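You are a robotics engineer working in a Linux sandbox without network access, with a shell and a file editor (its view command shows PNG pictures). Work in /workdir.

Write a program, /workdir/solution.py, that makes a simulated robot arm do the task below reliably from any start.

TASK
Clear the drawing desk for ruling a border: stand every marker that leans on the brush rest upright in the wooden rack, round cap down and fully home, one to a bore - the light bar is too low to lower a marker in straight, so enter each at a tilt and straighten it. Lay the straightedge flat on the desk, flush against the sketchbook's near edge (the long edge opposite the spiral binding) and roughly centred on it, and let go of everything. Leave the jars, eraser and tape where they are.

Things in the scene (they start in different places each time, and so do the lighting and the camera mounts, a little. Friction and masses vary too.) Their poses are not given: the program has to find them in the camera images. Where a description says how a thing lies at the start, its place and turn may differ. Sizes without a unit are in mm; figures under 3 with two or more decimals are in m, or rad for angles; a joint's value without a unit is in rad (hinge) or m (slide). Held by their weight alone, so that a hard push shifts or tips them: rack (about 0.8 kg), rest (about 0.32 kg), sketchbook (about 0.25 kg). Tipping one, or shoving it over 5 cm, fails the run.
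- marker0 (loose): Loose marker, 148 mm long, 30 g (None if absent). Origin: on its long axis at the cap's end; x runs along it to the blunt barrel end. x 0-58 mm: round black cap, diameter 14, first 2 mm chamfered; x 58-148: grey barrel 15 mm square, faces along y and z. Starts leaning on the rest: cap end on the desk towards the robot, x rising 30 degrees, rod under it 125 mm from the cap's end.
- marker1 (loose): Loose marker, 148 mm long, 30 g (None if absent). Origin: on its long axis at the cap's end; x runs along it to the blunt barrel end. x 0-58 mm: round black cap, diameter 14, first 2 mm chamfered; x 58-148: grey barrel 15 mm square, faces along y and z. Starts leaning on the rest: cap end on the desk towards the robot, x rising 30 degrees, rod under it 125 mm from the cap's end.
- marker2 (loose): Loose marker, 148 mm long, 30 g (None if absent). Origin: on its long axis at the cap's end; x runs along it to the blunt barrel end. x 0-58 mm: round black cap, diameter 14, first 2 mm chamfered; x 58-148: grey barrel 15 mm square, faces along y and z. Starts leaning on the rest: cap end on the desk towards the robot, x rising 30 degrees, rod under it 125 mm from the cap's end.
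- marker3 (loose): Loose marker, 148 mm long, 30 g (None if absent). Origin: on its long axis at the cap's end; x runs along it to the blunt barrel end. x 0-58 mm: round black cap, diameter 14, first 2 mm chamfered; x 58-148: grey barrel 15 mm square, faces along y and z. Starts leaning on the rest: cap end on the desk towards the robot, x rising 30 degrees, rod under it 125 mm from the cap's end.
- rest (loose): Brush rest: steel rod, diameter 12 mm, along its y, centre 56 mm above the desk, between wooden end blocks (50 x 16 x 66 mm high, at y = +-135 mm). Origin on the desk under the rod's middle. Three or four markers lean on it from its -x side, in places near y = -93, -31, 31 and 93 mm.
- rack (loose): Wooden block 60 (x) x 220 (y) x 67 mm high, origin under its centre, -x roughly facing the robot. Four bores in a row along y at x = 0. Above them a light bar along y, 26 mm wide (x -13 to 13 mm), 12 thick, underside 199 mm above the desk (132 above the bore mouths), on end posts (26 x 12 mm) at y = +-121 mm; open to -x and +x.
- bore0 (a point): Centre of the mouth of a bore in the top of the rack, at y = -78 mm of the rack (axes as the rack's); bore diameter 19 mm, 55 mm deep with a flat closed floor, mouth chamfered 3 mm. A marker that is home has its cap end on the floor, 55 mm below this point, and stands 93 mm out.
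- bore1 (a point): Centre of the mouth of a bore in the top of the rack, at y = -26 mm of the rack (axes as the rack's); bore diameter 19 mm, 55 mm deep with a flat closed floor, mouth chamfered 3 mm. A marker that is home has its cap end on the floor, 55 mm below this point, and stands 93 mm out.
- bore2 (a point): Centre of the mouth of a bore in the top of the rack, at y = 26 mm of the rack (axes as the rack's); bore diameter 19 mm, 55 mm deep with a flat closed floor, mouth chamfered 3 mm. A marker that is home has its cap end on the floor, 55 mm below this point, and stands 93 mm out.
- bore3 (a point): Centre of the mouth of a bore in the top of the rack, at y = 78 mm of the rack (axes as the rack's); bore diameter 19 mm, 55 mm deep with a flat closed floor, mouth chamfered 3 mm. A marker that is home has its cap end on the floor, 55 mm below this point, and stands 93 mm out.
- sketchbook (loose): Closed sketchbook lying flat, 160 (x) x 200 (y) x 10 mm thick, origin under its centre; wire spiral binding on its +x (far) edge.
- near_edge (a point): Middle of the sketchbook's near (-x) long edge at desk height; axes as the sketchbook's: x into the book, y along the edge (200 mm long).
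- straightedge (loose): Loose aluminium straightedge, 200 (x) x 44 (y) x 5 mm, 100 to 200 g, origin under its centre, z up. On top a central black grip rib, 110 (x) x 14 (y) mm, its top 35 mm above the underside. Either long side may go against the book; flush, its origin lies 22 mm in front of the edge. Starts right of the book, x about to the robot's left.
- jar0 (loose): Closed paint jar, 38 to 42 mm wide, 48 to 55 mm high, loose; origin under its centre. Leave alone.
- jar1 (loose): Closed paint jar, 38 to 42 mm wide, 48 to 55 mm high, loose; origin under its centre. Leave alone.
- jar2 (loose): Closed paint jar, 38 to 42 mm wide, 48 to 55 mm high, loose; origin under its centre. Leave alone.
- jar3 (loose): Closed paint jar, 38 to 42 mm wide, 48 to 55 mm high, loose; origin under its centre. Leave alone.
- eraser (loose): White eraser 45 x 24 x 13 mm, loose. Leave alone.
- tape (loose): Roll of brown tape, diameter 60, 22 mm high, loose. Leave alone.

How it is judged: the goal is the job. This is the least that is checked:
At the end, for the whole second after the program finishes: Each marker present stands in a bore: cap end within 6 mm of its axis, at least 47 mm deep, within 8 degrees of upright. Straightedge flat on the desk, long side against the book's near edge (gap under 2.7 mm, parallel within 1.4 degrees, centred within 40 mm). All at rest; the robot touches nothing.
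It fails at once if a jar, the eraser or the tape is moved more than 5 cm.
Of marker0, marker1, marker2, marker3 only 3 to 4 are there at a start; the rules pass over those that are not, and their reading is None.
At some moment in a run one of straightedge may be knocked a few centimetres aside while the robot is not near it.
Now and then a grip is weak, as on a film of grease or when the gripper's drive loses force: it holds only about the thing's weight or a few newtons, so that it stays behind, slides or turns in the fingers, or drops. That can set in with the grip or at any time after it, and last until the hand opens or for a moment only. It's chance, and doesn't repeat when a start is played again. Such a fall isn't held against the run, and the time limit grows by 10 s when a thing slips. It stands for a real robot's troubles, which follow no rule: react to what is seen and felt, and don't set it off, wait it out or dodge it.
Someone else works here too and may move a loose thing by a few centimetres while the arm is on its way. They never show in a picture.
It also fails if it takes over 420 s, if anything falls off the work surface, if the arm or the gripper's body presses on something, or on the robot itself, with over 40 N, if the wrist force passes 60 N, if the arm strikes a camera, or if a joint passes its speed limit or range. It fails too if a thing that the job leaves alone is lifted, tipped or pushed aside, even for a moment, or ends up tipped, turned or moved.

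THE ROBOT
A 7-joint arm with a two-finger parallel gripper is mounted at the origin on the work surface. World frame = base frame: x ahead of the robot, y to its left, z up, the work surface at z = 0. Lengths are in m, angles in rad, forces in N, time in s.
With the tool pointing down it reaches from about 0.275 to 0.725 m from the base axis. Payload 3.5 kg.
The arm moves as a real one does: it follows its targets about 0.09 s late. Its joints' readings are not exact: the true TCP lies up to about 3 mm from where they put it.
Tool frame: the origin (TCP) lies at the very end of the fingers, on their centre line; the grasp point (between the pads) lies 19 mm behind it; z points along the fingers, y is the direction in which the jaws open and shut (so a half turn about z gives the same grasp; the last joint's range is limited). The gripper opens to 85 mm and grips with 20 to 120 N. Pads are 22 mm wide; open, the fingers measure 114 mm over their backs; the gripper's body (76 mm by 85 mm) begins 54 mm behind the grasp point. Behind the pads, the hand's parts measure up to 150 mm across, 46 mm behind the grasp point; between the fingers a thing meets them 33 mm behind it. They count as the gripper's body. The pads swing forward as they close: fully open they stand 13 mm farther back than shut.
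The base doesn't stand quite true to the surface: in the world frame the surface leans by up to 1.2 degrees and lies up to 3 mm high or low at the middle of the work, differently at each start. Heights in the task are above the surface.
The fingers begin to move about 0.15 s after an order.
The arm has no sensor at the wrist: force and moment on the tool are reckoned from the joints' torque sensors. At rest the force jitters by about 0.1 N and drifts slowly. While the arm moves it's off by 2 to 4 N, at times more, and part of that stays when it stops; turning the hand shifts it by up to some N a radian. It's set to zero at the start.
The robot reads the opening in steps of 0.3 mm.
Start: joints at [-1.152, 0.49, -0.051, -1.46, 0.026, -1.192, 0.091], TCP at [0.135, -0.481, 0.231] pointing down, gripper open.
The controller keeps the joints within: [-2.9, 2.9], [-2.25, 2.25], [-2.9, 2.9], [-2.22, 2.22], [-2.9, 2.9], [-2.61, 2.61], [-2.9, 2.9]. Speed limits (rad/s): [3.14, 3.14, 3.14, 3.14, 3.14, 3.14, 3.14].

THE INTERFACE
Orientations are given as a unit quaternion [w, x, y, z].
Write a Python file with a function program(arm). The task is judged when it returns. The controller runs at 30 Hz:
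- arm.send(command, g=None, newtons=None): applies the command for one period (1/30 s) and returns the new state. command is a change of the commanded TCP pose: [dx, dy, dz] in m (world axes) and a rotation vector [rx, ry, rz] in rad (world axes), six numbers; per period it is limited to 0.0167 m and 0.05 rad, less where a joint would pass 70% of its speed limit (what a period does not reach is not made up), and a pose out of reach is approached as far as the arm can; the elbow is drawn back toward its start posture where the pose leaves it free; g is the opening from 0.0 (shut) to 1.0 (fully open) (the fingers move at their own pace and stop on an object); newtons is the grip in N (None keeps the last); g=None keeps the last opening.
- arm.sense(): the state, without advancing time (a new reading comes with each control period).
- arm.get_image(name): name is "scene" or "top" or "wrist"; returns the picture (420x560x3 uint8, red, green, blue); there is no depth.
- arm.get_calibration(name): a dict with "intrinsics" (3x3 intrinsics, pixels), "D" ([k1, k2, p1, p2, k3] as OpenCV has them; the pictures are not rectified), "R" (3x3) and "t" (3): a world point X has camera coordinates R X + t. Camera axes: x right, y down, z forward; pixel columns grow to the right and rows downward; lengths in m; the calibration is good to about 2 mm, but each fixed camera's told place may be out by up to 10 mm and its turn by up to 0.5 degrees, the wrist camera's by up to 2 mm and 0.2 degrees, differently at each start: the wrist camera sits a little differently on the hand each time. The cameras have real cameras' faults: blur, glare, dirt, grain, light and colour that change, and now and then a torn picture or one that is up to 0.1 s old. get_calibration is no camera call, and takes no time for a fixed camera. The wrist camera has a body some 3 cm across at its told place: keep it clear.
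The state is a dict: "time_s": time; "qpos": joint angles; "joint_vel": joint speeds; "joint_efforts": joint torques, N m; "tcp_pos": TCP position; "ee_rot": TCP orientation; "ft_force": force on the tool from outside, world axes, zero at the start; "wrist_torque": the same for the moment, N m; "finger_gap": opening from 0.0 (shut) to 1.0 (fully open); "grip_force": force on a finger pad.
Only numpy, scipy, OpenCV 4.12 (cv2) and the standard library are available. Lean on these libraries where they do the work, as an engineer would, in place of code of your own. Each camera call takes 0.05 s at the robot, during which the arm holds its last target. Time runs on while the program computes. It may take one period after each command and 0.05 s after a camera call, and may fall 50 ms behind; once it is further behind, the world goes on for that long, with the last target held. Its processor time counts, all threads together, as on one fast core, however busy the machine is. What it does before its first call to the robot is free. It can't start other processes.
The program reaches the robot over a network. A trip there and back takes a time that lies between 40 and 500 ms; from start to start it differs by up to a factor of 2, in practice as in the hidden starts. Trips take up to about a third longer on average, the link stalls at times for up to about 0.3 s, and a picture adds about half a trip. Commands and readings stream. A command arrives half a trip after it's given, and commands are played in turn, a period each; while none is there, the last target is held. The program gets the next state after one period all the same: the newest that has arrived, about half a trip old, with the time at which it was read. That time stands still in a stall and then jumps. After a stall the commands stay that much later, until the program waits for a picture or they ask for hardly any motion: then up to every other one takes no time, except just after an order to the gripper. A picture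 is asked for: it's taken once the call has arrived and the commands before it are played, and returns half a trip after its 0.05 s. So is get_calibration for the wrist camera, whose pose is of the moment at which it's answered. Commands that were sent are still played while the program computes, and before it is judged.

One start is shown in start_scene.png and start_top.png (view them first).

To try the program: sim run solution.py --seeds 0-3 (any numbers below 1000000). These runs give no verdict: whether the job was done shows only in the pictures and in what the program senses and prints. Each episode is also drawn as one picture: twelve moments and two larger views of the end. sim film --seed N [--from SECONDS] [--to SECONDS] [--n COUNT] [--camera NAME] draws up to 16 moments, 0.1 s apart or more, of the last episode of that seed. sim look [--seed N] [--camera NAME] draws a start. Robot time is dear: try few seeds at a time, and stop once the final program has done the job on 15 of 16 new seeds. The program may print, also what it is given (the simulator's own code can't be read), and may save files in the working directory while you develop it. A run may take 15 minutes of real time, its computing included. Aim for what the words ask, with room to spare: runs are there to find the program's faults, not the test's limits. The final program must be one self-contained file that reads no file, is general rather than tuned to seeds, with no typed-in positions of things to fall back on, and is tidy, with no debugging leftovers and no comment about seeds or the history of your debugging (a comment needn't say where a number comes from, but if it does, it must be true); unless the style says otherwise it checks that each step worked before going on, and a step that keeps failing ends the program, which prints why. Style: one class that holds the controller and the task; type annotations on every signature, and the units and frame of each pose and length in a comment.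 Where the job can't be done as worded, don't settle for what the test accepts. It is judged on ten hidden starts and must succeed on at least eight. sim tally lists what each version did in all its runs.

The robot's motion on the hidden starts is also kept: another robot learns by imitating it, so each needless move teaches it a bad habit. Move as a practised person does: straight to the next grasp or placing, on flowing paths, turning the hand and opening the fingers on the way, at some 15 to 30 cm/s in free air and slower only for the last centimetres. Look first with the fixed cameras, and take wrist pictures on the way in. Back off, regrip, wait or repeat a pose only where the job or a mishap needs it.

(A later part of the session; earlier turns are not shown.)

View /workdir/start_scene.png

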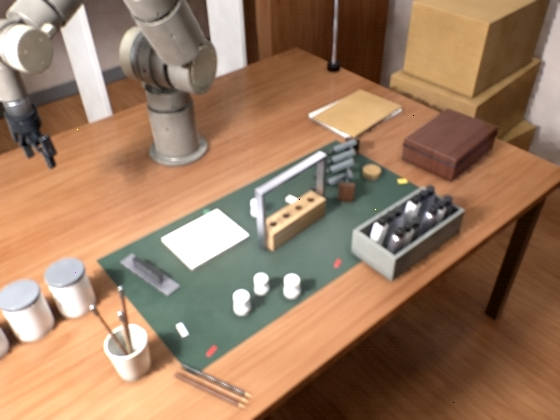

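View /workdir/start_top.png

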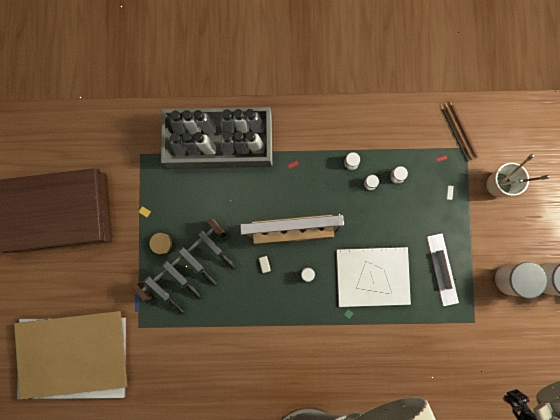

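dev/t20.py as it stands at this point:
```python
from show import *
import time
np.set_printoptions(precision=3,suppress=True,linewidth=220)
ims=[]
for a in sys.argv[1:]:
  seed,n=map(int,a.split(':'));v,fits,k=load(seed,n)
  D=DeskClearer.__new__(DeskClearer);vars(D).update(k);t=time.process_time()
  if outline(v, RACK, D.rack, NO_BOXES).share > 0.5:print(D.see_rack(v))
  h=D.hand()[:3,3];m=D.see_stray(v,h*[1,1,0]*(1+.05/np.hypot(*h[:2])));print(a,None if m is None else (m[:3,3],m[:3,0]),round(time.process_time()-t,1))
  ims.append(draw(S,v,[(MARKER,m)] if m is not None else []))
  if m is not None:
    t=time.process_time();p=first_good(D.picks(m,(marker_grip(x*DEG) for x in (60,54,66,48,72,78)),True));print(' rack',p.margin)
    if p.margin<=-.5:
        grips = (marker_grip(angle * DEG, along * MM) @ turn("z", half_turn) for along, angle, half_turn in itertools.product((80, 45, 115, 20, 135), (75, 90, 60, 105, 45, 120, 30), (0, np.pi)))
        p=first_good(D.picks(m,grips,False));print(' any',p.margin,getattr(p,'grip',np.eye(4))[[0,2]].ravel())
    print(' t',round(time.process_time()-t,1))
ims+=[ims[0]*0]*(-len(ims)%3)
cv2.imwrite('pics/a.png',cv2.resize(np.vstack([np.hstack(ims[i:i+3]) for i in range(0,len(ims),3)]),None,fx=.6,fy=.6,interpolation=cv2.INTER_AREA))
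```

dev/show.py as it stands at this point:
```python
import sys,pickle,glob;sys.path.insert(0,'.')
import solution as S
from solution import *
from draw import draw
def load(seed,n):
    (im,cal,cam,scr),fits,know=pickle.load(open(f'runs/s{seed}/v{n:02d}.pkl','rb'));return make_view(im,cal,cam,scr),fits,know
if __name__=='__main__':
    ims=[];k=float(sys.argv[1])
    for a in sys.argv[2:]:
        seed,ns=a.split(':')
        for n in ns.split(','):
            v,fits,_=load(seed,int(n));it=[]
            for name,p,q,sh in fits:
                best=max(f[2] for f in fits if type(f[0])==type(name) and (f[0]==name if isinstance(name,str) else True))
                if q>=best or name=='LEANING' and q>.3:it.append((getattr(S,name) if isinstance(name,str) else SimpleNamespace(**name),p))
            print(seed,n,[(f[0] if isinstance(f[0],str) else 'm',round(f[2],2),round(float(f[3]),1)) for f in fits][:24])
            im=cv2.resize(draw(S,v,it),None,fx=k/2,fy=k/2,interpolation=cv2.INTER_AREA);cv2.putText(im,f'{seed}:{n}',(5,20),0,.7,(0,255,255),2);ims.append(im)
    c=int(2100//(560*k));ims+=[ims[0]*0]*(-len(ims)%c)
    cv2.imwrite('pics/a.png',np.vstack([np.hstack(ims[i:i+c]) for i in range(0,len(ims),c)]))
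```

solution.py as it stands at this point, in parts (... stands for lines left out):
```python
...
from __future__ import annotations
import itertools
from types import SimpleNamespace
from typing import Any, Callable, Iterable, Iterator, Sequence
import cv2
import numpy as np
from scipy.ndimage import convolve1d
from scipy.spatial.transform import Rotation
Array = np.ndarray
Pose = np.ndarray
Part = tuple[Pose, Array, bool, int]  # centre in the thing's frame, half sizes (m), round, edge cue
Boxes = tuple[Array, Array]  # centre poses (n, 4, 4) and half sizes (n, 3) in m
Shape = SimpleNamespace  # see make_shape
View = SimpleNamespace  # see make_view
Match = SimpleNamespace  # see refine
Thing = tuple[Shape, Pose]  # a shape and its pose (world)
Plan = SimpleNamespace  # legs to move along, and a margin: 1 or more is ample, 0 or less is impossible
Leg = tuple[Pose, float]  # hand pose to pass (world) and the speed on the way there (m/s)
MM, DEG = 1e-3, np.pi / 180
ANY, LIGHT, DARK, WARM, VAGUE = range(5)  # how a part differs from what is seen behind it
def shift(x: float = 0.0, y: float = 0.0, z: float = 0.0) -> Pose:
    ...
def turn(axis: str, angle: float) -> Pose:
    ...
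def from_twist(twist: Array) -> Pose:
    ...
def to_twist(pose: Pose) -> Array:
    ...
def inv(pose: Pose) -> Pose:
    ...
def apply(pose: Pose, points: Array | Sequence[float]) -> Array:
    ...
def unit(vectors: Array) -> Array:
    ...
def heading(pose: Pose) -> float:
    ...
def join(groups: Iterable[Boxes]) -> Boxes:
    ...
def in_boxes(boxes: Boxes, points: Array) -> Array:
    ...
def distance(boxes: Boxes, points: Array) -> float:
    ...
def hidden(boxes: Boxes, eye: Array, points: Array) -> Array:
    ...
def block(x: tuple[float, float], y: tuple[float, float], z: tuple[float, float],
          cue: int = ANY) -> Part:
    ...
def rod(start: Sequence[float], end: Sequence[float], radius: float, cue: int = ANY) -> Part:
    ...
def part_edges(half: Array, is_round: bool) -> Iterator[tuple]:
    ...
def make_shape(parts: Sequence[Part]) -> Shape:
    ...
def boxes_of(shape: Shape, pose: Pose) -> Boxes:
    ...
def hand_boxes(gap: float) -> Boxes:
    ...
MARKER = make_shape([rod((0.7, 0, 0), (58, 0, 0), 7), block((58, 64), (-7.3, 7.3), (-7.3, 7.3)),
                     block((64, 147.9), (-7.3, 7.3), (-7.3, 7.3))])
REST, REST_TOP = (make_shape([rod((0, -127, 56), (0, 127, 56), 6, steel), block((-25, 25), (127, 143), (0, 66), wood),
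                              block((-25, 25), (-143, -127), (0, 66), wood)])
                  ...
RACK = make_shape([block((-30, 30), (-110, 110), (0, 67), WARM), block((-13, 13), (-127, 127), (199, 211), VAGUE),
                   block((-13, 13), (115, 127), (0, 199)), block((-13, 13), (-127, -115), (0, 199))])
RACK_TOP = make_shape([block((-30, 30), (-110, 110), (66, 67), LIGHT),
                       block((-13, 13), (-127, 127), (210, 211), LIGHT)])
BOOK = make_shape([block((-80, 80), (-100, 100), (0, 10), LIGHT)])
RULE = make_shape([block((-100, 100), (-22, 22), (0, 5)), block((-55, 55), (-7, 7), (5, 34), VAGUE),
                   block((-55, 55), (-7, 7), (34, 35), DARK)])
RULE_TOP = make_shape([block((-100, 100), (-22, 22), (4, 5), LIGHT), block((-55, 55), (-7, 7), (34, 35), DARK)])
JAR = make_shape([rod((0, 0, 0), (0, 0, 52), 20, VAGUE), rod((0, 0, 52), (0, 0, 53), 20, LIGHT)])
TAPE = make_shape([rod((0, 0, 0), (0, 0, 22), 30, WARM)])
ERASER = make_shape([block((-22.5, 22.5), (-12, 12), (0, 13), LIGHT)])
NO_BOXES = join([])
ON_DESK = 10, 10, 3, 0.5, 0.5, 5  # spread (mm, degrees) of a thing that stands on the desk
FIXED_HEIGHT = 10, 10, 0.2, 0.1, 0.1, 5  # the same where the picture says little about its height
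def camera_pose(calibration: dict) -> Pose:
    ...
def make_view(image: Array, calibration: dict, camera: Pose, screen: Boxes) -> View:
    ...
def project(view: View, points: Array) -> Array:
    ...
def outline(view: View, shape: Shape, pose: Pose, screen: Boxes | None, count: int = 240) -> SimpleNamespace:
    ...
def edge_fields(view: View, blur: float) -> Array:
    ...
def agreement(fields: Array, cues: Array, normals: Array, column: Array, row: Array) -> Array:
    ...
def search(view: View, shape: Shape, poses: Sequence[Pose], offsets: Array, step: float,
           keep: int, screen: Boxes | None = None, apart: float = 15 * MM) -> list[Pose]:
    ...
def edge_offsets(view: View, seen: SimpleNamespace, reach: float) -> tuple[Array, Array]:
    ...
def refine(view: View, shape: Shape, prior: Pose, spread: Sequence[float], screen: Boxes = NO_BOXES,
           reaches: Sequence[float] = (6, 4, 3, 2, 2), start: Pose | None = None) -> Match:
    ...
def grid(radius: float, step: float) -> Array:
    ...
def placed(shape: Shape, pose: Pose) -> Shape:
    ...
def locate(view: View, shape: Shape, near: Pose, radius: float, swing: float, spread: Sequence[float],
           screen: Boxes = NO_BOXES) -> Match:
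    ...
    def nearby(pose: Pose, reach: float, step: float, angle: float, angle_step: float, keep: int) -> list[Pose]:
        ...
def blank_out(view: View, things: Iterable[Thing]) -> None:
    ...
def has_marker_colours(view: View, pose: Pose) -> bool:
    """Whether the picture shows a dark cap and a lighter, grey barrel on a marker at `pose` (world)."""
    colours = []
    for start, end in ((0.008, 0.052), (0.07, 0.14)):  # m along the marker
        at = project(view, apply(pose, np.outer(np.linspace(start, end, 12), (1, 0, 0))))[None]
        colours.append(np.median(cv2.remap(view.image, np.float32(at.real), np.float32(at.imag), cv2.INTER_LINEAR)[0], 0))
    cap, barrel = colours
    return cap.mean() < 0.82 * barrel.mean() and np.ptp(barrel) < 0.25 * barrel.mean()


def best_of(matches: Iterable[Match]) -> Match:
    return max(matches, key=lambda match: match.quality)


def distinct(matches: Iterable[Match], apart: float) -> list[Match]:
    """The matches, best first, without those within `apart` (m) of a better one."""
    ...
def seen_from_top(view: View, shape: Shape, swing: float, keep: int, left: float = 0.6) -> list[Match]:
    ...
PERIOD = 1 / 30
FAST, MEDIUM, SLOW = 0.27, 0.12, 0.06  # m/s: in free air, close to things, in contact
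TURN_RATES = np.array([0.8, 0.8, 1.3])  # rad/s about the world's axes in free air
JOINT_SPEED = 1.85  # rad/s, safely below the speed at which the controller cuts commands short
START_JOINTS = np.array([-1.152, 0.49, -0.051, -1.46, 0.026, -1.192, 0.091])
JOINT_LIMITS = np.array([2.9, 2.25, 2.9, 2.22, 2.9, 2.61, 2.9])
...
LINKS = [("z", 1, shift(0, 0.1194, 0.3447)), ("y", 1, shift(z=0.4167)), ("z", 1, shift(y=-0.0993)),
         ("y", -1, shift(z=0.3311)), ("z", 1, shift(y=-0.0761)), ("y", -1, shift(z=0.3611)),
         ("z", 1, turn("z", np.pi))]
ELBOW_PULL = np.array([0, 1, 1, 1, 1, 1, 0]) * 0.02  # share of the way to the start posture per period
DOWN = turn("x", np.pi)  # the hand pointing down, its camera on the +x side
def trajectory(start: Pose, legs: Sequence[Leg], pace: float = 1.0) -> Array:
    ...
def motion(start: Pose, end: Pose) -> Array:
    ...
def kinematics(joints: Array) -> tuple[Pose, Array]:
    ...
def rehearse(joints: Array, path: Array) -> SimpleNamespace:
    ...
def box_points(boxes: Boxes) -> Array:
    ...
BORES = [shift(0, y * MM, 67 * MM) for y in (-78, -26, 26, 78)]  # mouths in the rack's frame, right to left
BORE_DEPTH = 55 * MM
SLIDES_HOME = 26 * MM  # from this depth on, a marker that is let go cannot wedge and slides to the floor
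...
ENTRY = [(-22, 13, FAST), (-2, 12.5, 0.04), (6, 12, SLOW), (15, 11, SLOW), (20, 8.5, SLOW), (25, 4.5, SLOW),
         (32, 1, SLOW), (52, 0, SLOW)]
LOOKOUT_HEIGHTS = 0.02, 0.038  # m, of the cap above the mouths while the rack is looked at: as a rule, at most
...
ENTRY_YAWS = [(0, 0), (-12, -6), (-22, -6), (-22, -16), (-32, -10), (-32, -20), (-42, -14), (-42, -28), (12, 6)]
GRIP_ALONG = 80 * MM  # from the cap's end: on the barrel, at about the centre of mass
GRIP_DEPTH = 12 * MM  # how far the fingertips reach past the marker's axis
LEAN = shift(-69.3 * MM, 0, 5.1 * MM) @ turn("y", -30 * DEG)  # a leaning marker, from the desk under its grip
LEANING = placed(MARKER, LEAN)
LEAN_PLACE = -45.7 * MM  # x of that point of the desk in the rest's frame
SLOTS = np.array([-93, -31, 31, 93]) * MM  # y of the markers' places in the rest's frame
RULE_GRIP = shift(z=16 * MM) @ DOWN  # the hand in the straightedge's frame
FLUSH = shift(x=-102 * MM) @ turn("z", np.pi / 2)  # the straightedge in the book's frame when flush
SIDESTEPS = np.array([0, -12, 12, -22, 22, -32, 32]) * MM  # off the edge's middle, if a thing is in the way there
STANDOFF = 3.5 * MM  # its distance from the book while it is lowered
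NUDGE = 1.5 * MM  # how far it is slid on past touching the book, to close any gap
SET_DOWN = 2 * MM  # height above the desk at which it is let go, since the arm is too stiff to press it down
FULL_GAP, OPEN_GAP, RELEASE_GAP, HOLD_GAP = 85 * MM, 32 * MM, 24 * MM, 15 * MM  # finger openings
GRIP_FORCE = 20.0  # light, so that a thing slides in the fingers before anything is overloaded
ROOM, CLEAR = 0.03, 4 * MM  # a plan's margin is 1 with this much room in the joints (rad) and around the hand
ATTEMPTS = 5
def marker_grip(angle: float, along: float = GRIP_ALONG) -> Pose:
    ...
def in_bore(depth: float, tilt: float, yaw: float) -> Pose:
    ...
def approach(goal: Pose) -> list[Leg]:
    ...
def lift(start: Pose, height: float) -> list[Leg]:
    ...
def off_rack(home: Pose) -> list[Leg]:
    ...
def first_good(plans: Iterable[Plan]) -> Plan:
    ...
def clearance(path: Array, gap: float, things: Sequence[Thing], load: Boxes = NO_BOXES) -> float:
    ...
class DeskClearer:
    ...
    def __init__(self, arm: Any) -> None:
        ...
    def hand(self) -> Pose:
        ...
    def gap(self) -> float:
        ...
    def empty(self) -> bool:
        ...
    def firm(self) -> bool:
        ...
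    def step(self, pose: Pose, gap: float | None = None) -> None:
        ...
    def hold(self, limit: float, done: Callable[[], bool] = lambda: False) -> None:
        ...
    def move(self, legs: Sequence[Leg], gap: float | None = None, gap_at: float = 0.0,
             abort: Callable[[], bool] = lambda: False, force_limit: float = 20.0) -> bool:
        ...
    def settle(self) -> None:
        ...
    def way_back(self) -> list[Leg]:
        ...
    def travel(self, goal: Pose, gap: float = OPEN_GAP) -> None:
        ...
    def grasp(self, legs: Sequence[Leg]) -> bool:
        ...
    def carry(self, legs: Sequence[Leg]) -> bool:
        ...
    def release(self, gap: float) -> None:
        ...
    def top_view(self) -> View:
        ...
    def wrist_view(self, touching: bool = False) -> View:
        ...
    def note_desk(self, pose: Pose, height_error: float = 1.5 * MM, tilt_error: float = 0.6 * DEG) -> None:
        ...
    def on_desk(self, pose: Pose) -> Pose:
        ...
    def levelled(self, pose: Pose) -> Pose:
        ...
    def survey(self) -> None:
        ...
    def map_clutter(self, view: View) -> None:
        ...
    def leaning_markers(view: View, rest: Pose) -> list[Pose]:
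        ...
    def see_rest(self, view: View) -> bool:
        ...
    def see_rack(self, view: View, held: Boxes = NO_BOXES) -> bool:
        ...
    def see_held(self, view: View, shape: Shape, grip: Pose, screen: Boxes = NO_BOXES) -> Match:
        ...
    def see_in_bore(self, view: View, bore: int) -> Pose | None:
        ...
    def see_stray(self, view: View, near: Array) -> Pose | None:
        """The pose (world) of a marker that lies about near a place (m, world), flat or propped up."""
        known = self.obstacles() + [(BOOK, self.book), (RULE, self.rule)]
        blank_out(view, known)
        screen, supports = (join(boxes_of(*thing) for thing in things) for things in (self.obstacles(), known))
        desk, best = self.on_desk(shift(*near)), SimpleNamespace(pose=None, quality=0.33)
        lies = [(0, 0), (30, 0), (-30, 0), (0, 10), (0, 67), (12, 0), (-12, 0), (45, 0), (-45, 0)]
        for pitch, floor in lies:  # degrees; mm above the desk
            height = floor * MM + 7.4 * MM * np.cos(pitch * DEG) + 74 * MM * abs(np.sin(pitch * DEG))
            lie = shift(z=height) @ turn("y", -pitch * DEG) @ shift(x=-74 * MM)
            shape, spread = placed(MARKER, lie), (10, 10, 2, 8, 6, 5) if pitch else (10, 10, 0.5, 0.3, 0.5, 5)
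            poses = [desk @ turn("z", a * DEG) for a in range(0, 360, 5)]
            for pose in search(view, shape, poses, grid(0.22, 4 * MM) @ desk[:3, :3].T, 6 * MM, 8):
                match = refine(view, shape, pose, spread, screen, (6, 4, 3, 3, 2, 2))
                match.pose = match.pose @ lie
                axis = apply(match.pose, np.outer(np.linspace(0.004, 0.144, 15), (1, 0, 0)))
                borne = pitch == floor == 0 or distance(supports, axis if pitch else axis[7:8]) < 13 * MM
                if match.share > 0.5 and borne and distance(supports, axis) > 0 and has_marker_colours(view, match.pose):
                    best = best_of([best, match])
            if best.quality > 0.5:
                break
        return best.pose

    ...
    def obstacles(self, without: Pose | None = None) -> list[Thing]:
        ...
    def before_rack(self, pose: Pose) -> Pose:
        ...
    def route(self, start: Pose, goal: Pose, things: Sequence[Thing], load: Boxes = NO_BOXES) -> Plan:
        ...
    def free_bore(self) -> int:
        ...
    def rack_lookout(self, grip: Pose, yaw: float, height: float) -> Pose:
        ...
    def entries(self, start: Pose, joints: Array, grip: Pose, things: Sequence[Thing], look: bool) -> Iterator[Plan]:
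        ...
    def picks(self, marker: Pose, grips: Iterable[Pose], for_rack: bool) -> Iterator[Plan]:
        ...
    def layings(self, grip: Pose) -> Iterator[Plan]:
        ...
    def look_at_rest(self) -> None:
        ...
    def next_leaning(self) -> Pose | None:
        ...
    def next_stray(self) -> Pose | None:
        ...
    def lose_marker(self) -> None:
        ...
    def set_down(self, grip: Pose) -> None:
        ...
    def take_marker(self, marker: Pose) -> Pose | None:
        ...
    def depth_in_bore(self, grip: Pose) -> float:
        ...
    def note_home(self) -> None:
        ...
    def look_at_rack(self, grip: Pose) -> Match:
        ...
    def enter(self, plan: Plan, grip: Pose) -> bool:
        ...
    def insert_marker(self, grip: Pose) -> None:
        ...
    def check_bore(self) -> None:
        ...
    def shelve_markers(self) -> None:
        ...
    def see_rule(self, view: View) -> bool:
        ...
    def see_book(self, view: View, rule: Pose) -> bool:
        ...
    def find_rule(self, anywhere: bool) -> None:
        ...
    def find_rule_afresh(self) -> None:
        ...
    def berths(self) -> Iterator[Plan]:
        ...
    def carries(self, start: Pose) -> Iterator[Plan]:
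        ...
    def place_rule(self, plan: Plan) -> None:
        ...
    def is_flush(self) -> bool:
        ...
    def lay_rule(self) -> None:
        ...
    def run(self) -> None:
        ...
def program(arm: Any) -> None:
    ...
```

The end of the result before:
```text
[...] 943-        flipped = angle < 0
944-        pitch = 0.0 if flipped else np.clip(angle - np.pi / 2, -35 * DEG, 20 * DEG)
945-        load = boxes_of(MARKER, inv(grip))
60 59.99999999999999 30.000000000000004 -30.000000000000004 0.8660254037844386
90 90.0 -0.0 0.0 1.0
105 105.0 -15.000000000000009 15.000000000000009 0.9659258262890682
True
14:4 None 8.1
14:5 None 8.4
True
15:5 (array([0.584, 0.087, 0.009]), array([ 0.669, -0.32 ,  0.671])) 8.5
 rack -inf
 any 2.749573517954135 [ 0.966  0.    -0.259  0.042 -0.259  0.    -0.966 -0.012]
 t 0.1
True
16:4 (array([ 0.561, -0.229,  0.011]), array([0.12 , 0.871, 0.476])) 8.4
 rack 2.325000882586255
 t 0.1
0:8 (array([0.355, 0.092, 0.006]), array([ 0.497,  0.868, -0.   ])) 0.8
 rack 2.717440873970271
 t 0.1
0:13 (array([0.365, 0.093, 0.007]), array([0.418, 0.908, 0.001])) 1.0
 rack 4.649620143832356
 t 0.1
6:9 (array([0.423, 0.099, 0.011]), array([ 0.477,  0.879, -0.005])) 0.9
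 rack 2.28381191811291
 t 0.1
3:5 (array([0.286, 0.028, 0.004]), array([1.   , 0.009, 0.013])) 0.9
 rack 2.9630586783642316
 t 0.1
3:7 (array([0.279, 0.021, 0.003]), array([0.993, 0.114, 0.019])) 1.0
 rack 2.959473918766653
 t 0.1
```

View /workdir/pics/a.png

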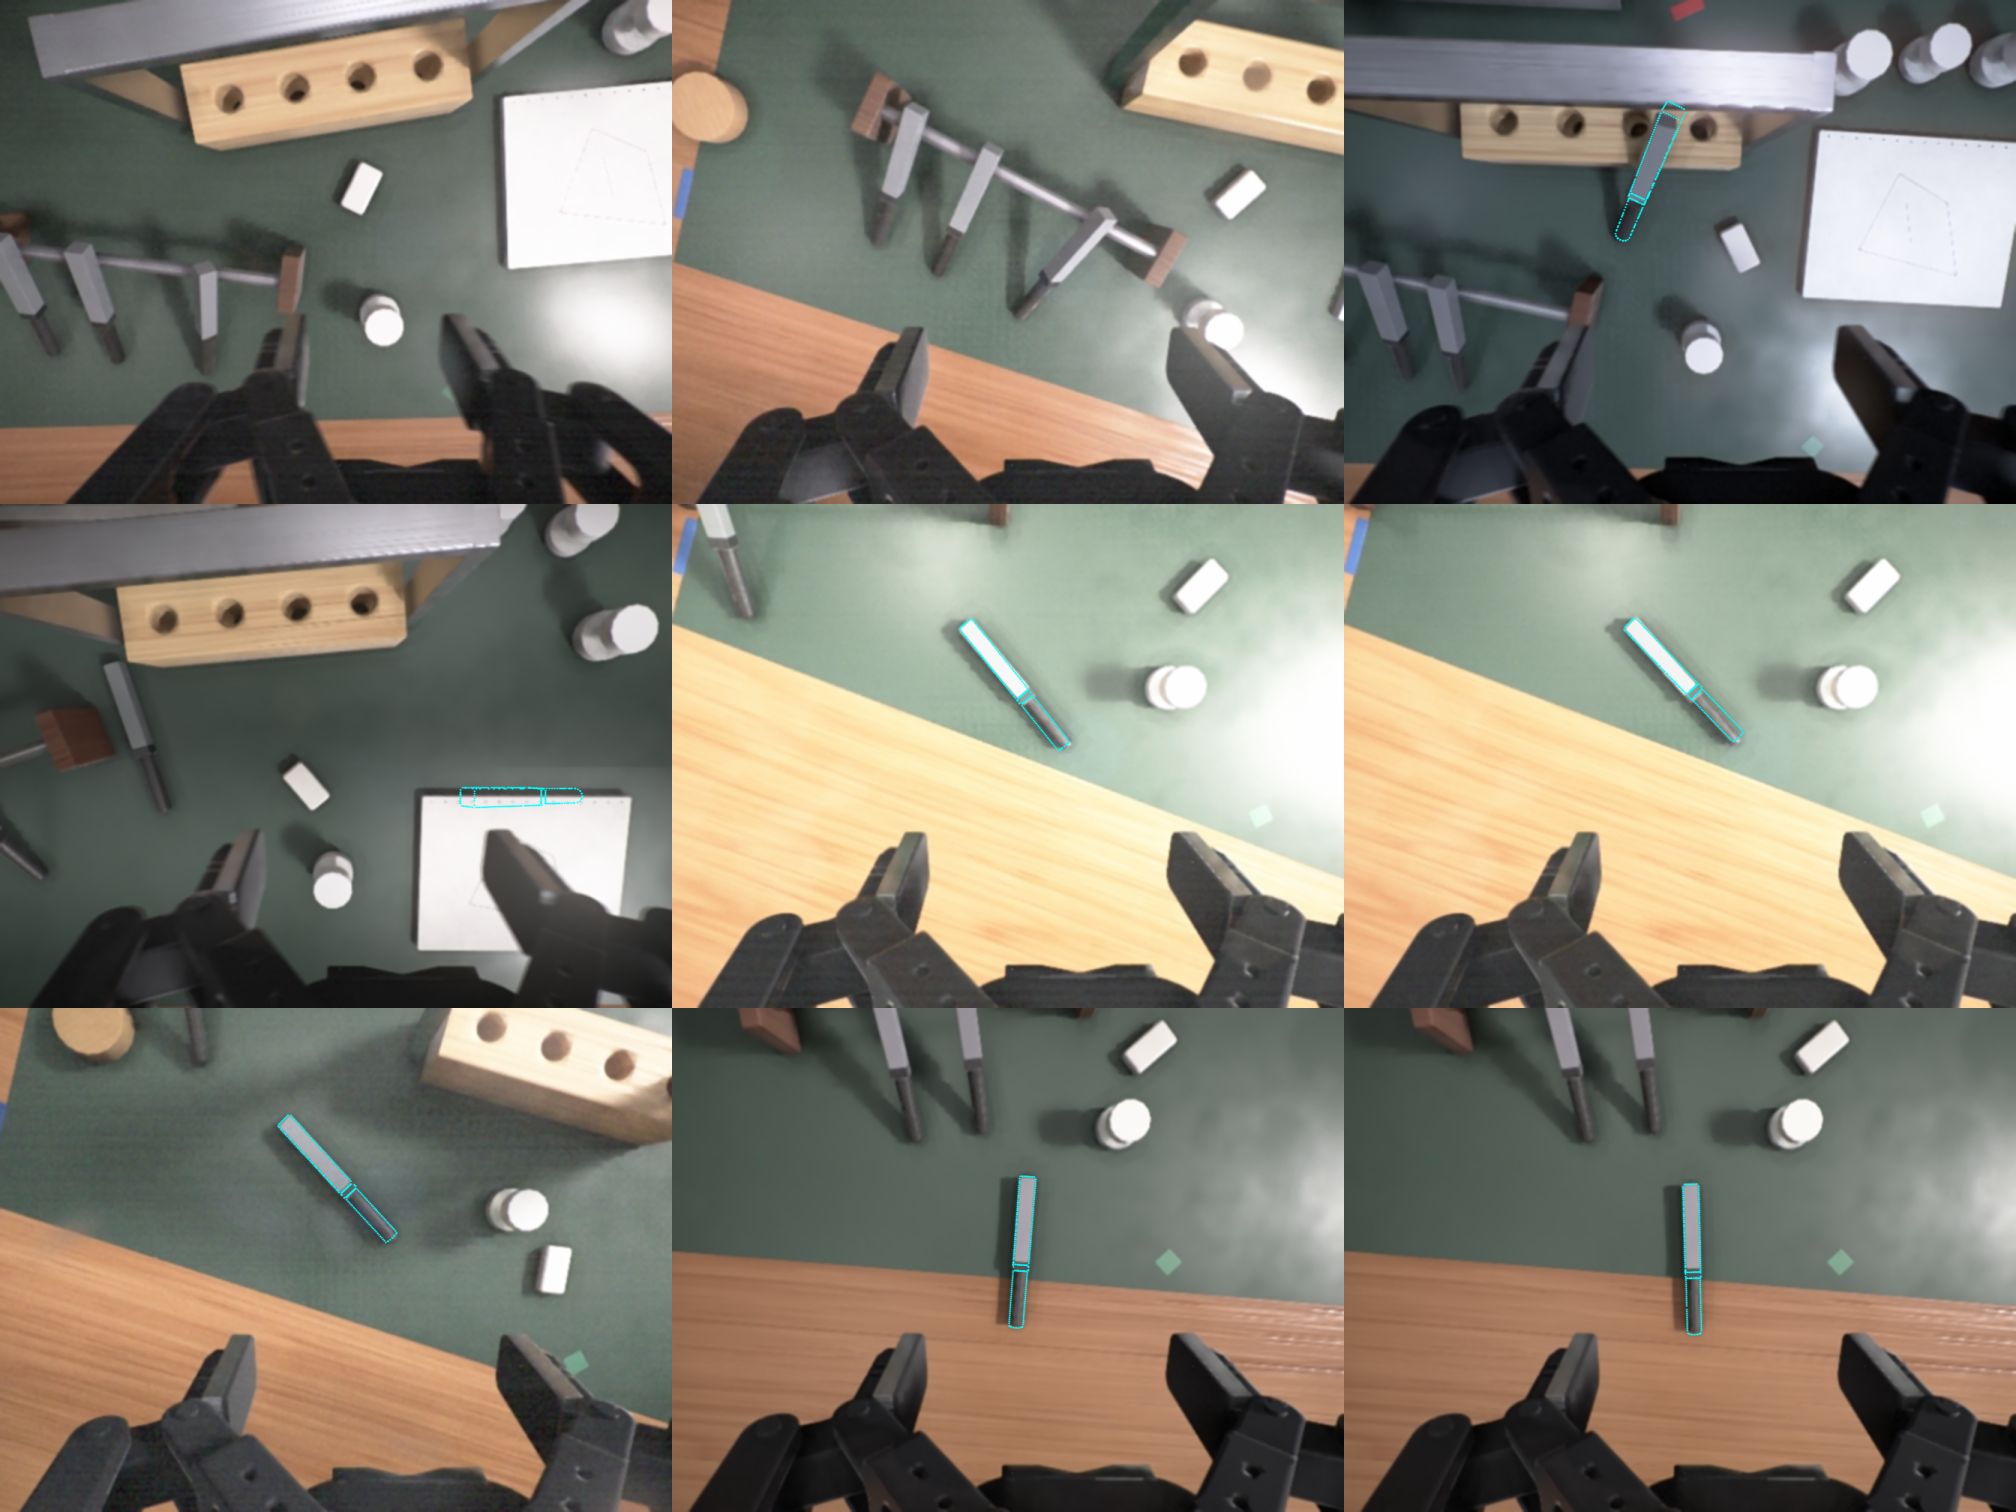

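```bash
cd /workdir && export OMP_NUM_THREADS=1 OPENBLAS_NUM_THREADS=1; cat > dev/e36.py <<'E'
exec(open('dev/ed.py').read())
between("    colours = []\n","def best_of",'''    along = np.r_[np.linspace(0.01, 0.05, 8), np.linspace(0.072, 0.138, 8)]  # m: on the cap, on the barrel
    at = project(view, apply(pose, [[(x, y, 0) for x in along] for y in (-2.5 * MM, 2.5 * MM)]))
    colours = cv2.remap(view.image, np.float32(at.real), np.float32(at.imag), cv2.INTER_LINEAR)
    cap, barrel = np.median(colours[:, :8], axis=1), np.median(colours[:, 8:], axis=1)  # by side and channel
    grey = barrel.mean(axis=1).min()
    return cap.mean(axis=1).max() < 0.85 * grey and np.ptp(barrel) < 0.4 * grey and np.ptp(barrel[0]) < 0.2 * grey


''')
between("            for pose in search(view, shape, poses, grid(0.22","                match = refine(view, shape, pose, spread, screen, (6, 4, 3, 3","""            candidates = search(view, shape, poses, grid(0.22, 4 * MM) @ desk[:3, :3].T, 6 * MM, 120, apart=9 * MM)
            for pose in [pose for pose in candidates if has_marker_colours(view, pose @ lie)][:8]:
""")
save()
E
python3 dev/e36.py; python3 dev/t20.py 14:4 14:5 15:5 16:4 0:8 0:13 6:9 3:5 3:7; python3 - <<'E'
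import sys;sys.path.insert(0,'dev')
from show import *
for n in 3,4,5:
    k=load(14,n)[2];print(k['count'],[p[:3,3].round(3) for p in k['waiting']])
E
```

View /workdir/pics/a.png

```text
True
14:4 None 7.2
14:5 None 9.1
True
15:5 (array([0.584, 0.087, 0.009]), array([ 0.669, -0.32 ,  0.671])) 10.1
 rack -inf
 any 2.749573517954135 [ 0.966  0.    -0.259  0.042 -0.259  0.    -0.966 -0.012]
 t 0.1
True
16:4 (array([0.552, 0.18 , 0.009]), array([ 0.979,  0.206, -0.001])) 8.6
 rack -inf
 any 1.2215909717416236 [ 0.966 -0.     0.259  0.046  0.259  0.    -0.966 -0.002]
 t 0.1
0:8 (array([0.355, 0.092, 0.006]), array([ 0.497,  0.868, -0.   ])) 1.1
 rack 2.717440873970271
 t 0.1
0:13 (array([0.365, 0.093, 0.007]), array([0.418, 0.908, 0.001])) 1.1
 rack 4.649620143832356
 t 0.1
6:9 (array([0.423, 0.099, 0.011]), array([ 0.477,  0.879, -0.005])) 1.0
 rack 2.28381191811291
 t 0.1
3:5 (array([0.286, 0.028, 0.004]), array([1.   , 0.009, 0.013])) 1.0
 rack 2.9630586783642316
 t 0.1
3:7 (array([0.279, 0.021, 0.003]), array([0.993, 0.114, 0.019])) 1.1
 rack 2.959473918766653
 t 0.1
3 [array([0.397, 0.162, 0.004]), array([0.407, 0.223, 0.003]), array([0.417, 0.289, 0.003])]
3 [array([0.407, 0.223, 0.003]), array([0.417, 0.289, 0.003])]
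3 [array([0.407, 0.223, 0.003]), array([0.417, 0.289, 0.003])]
```

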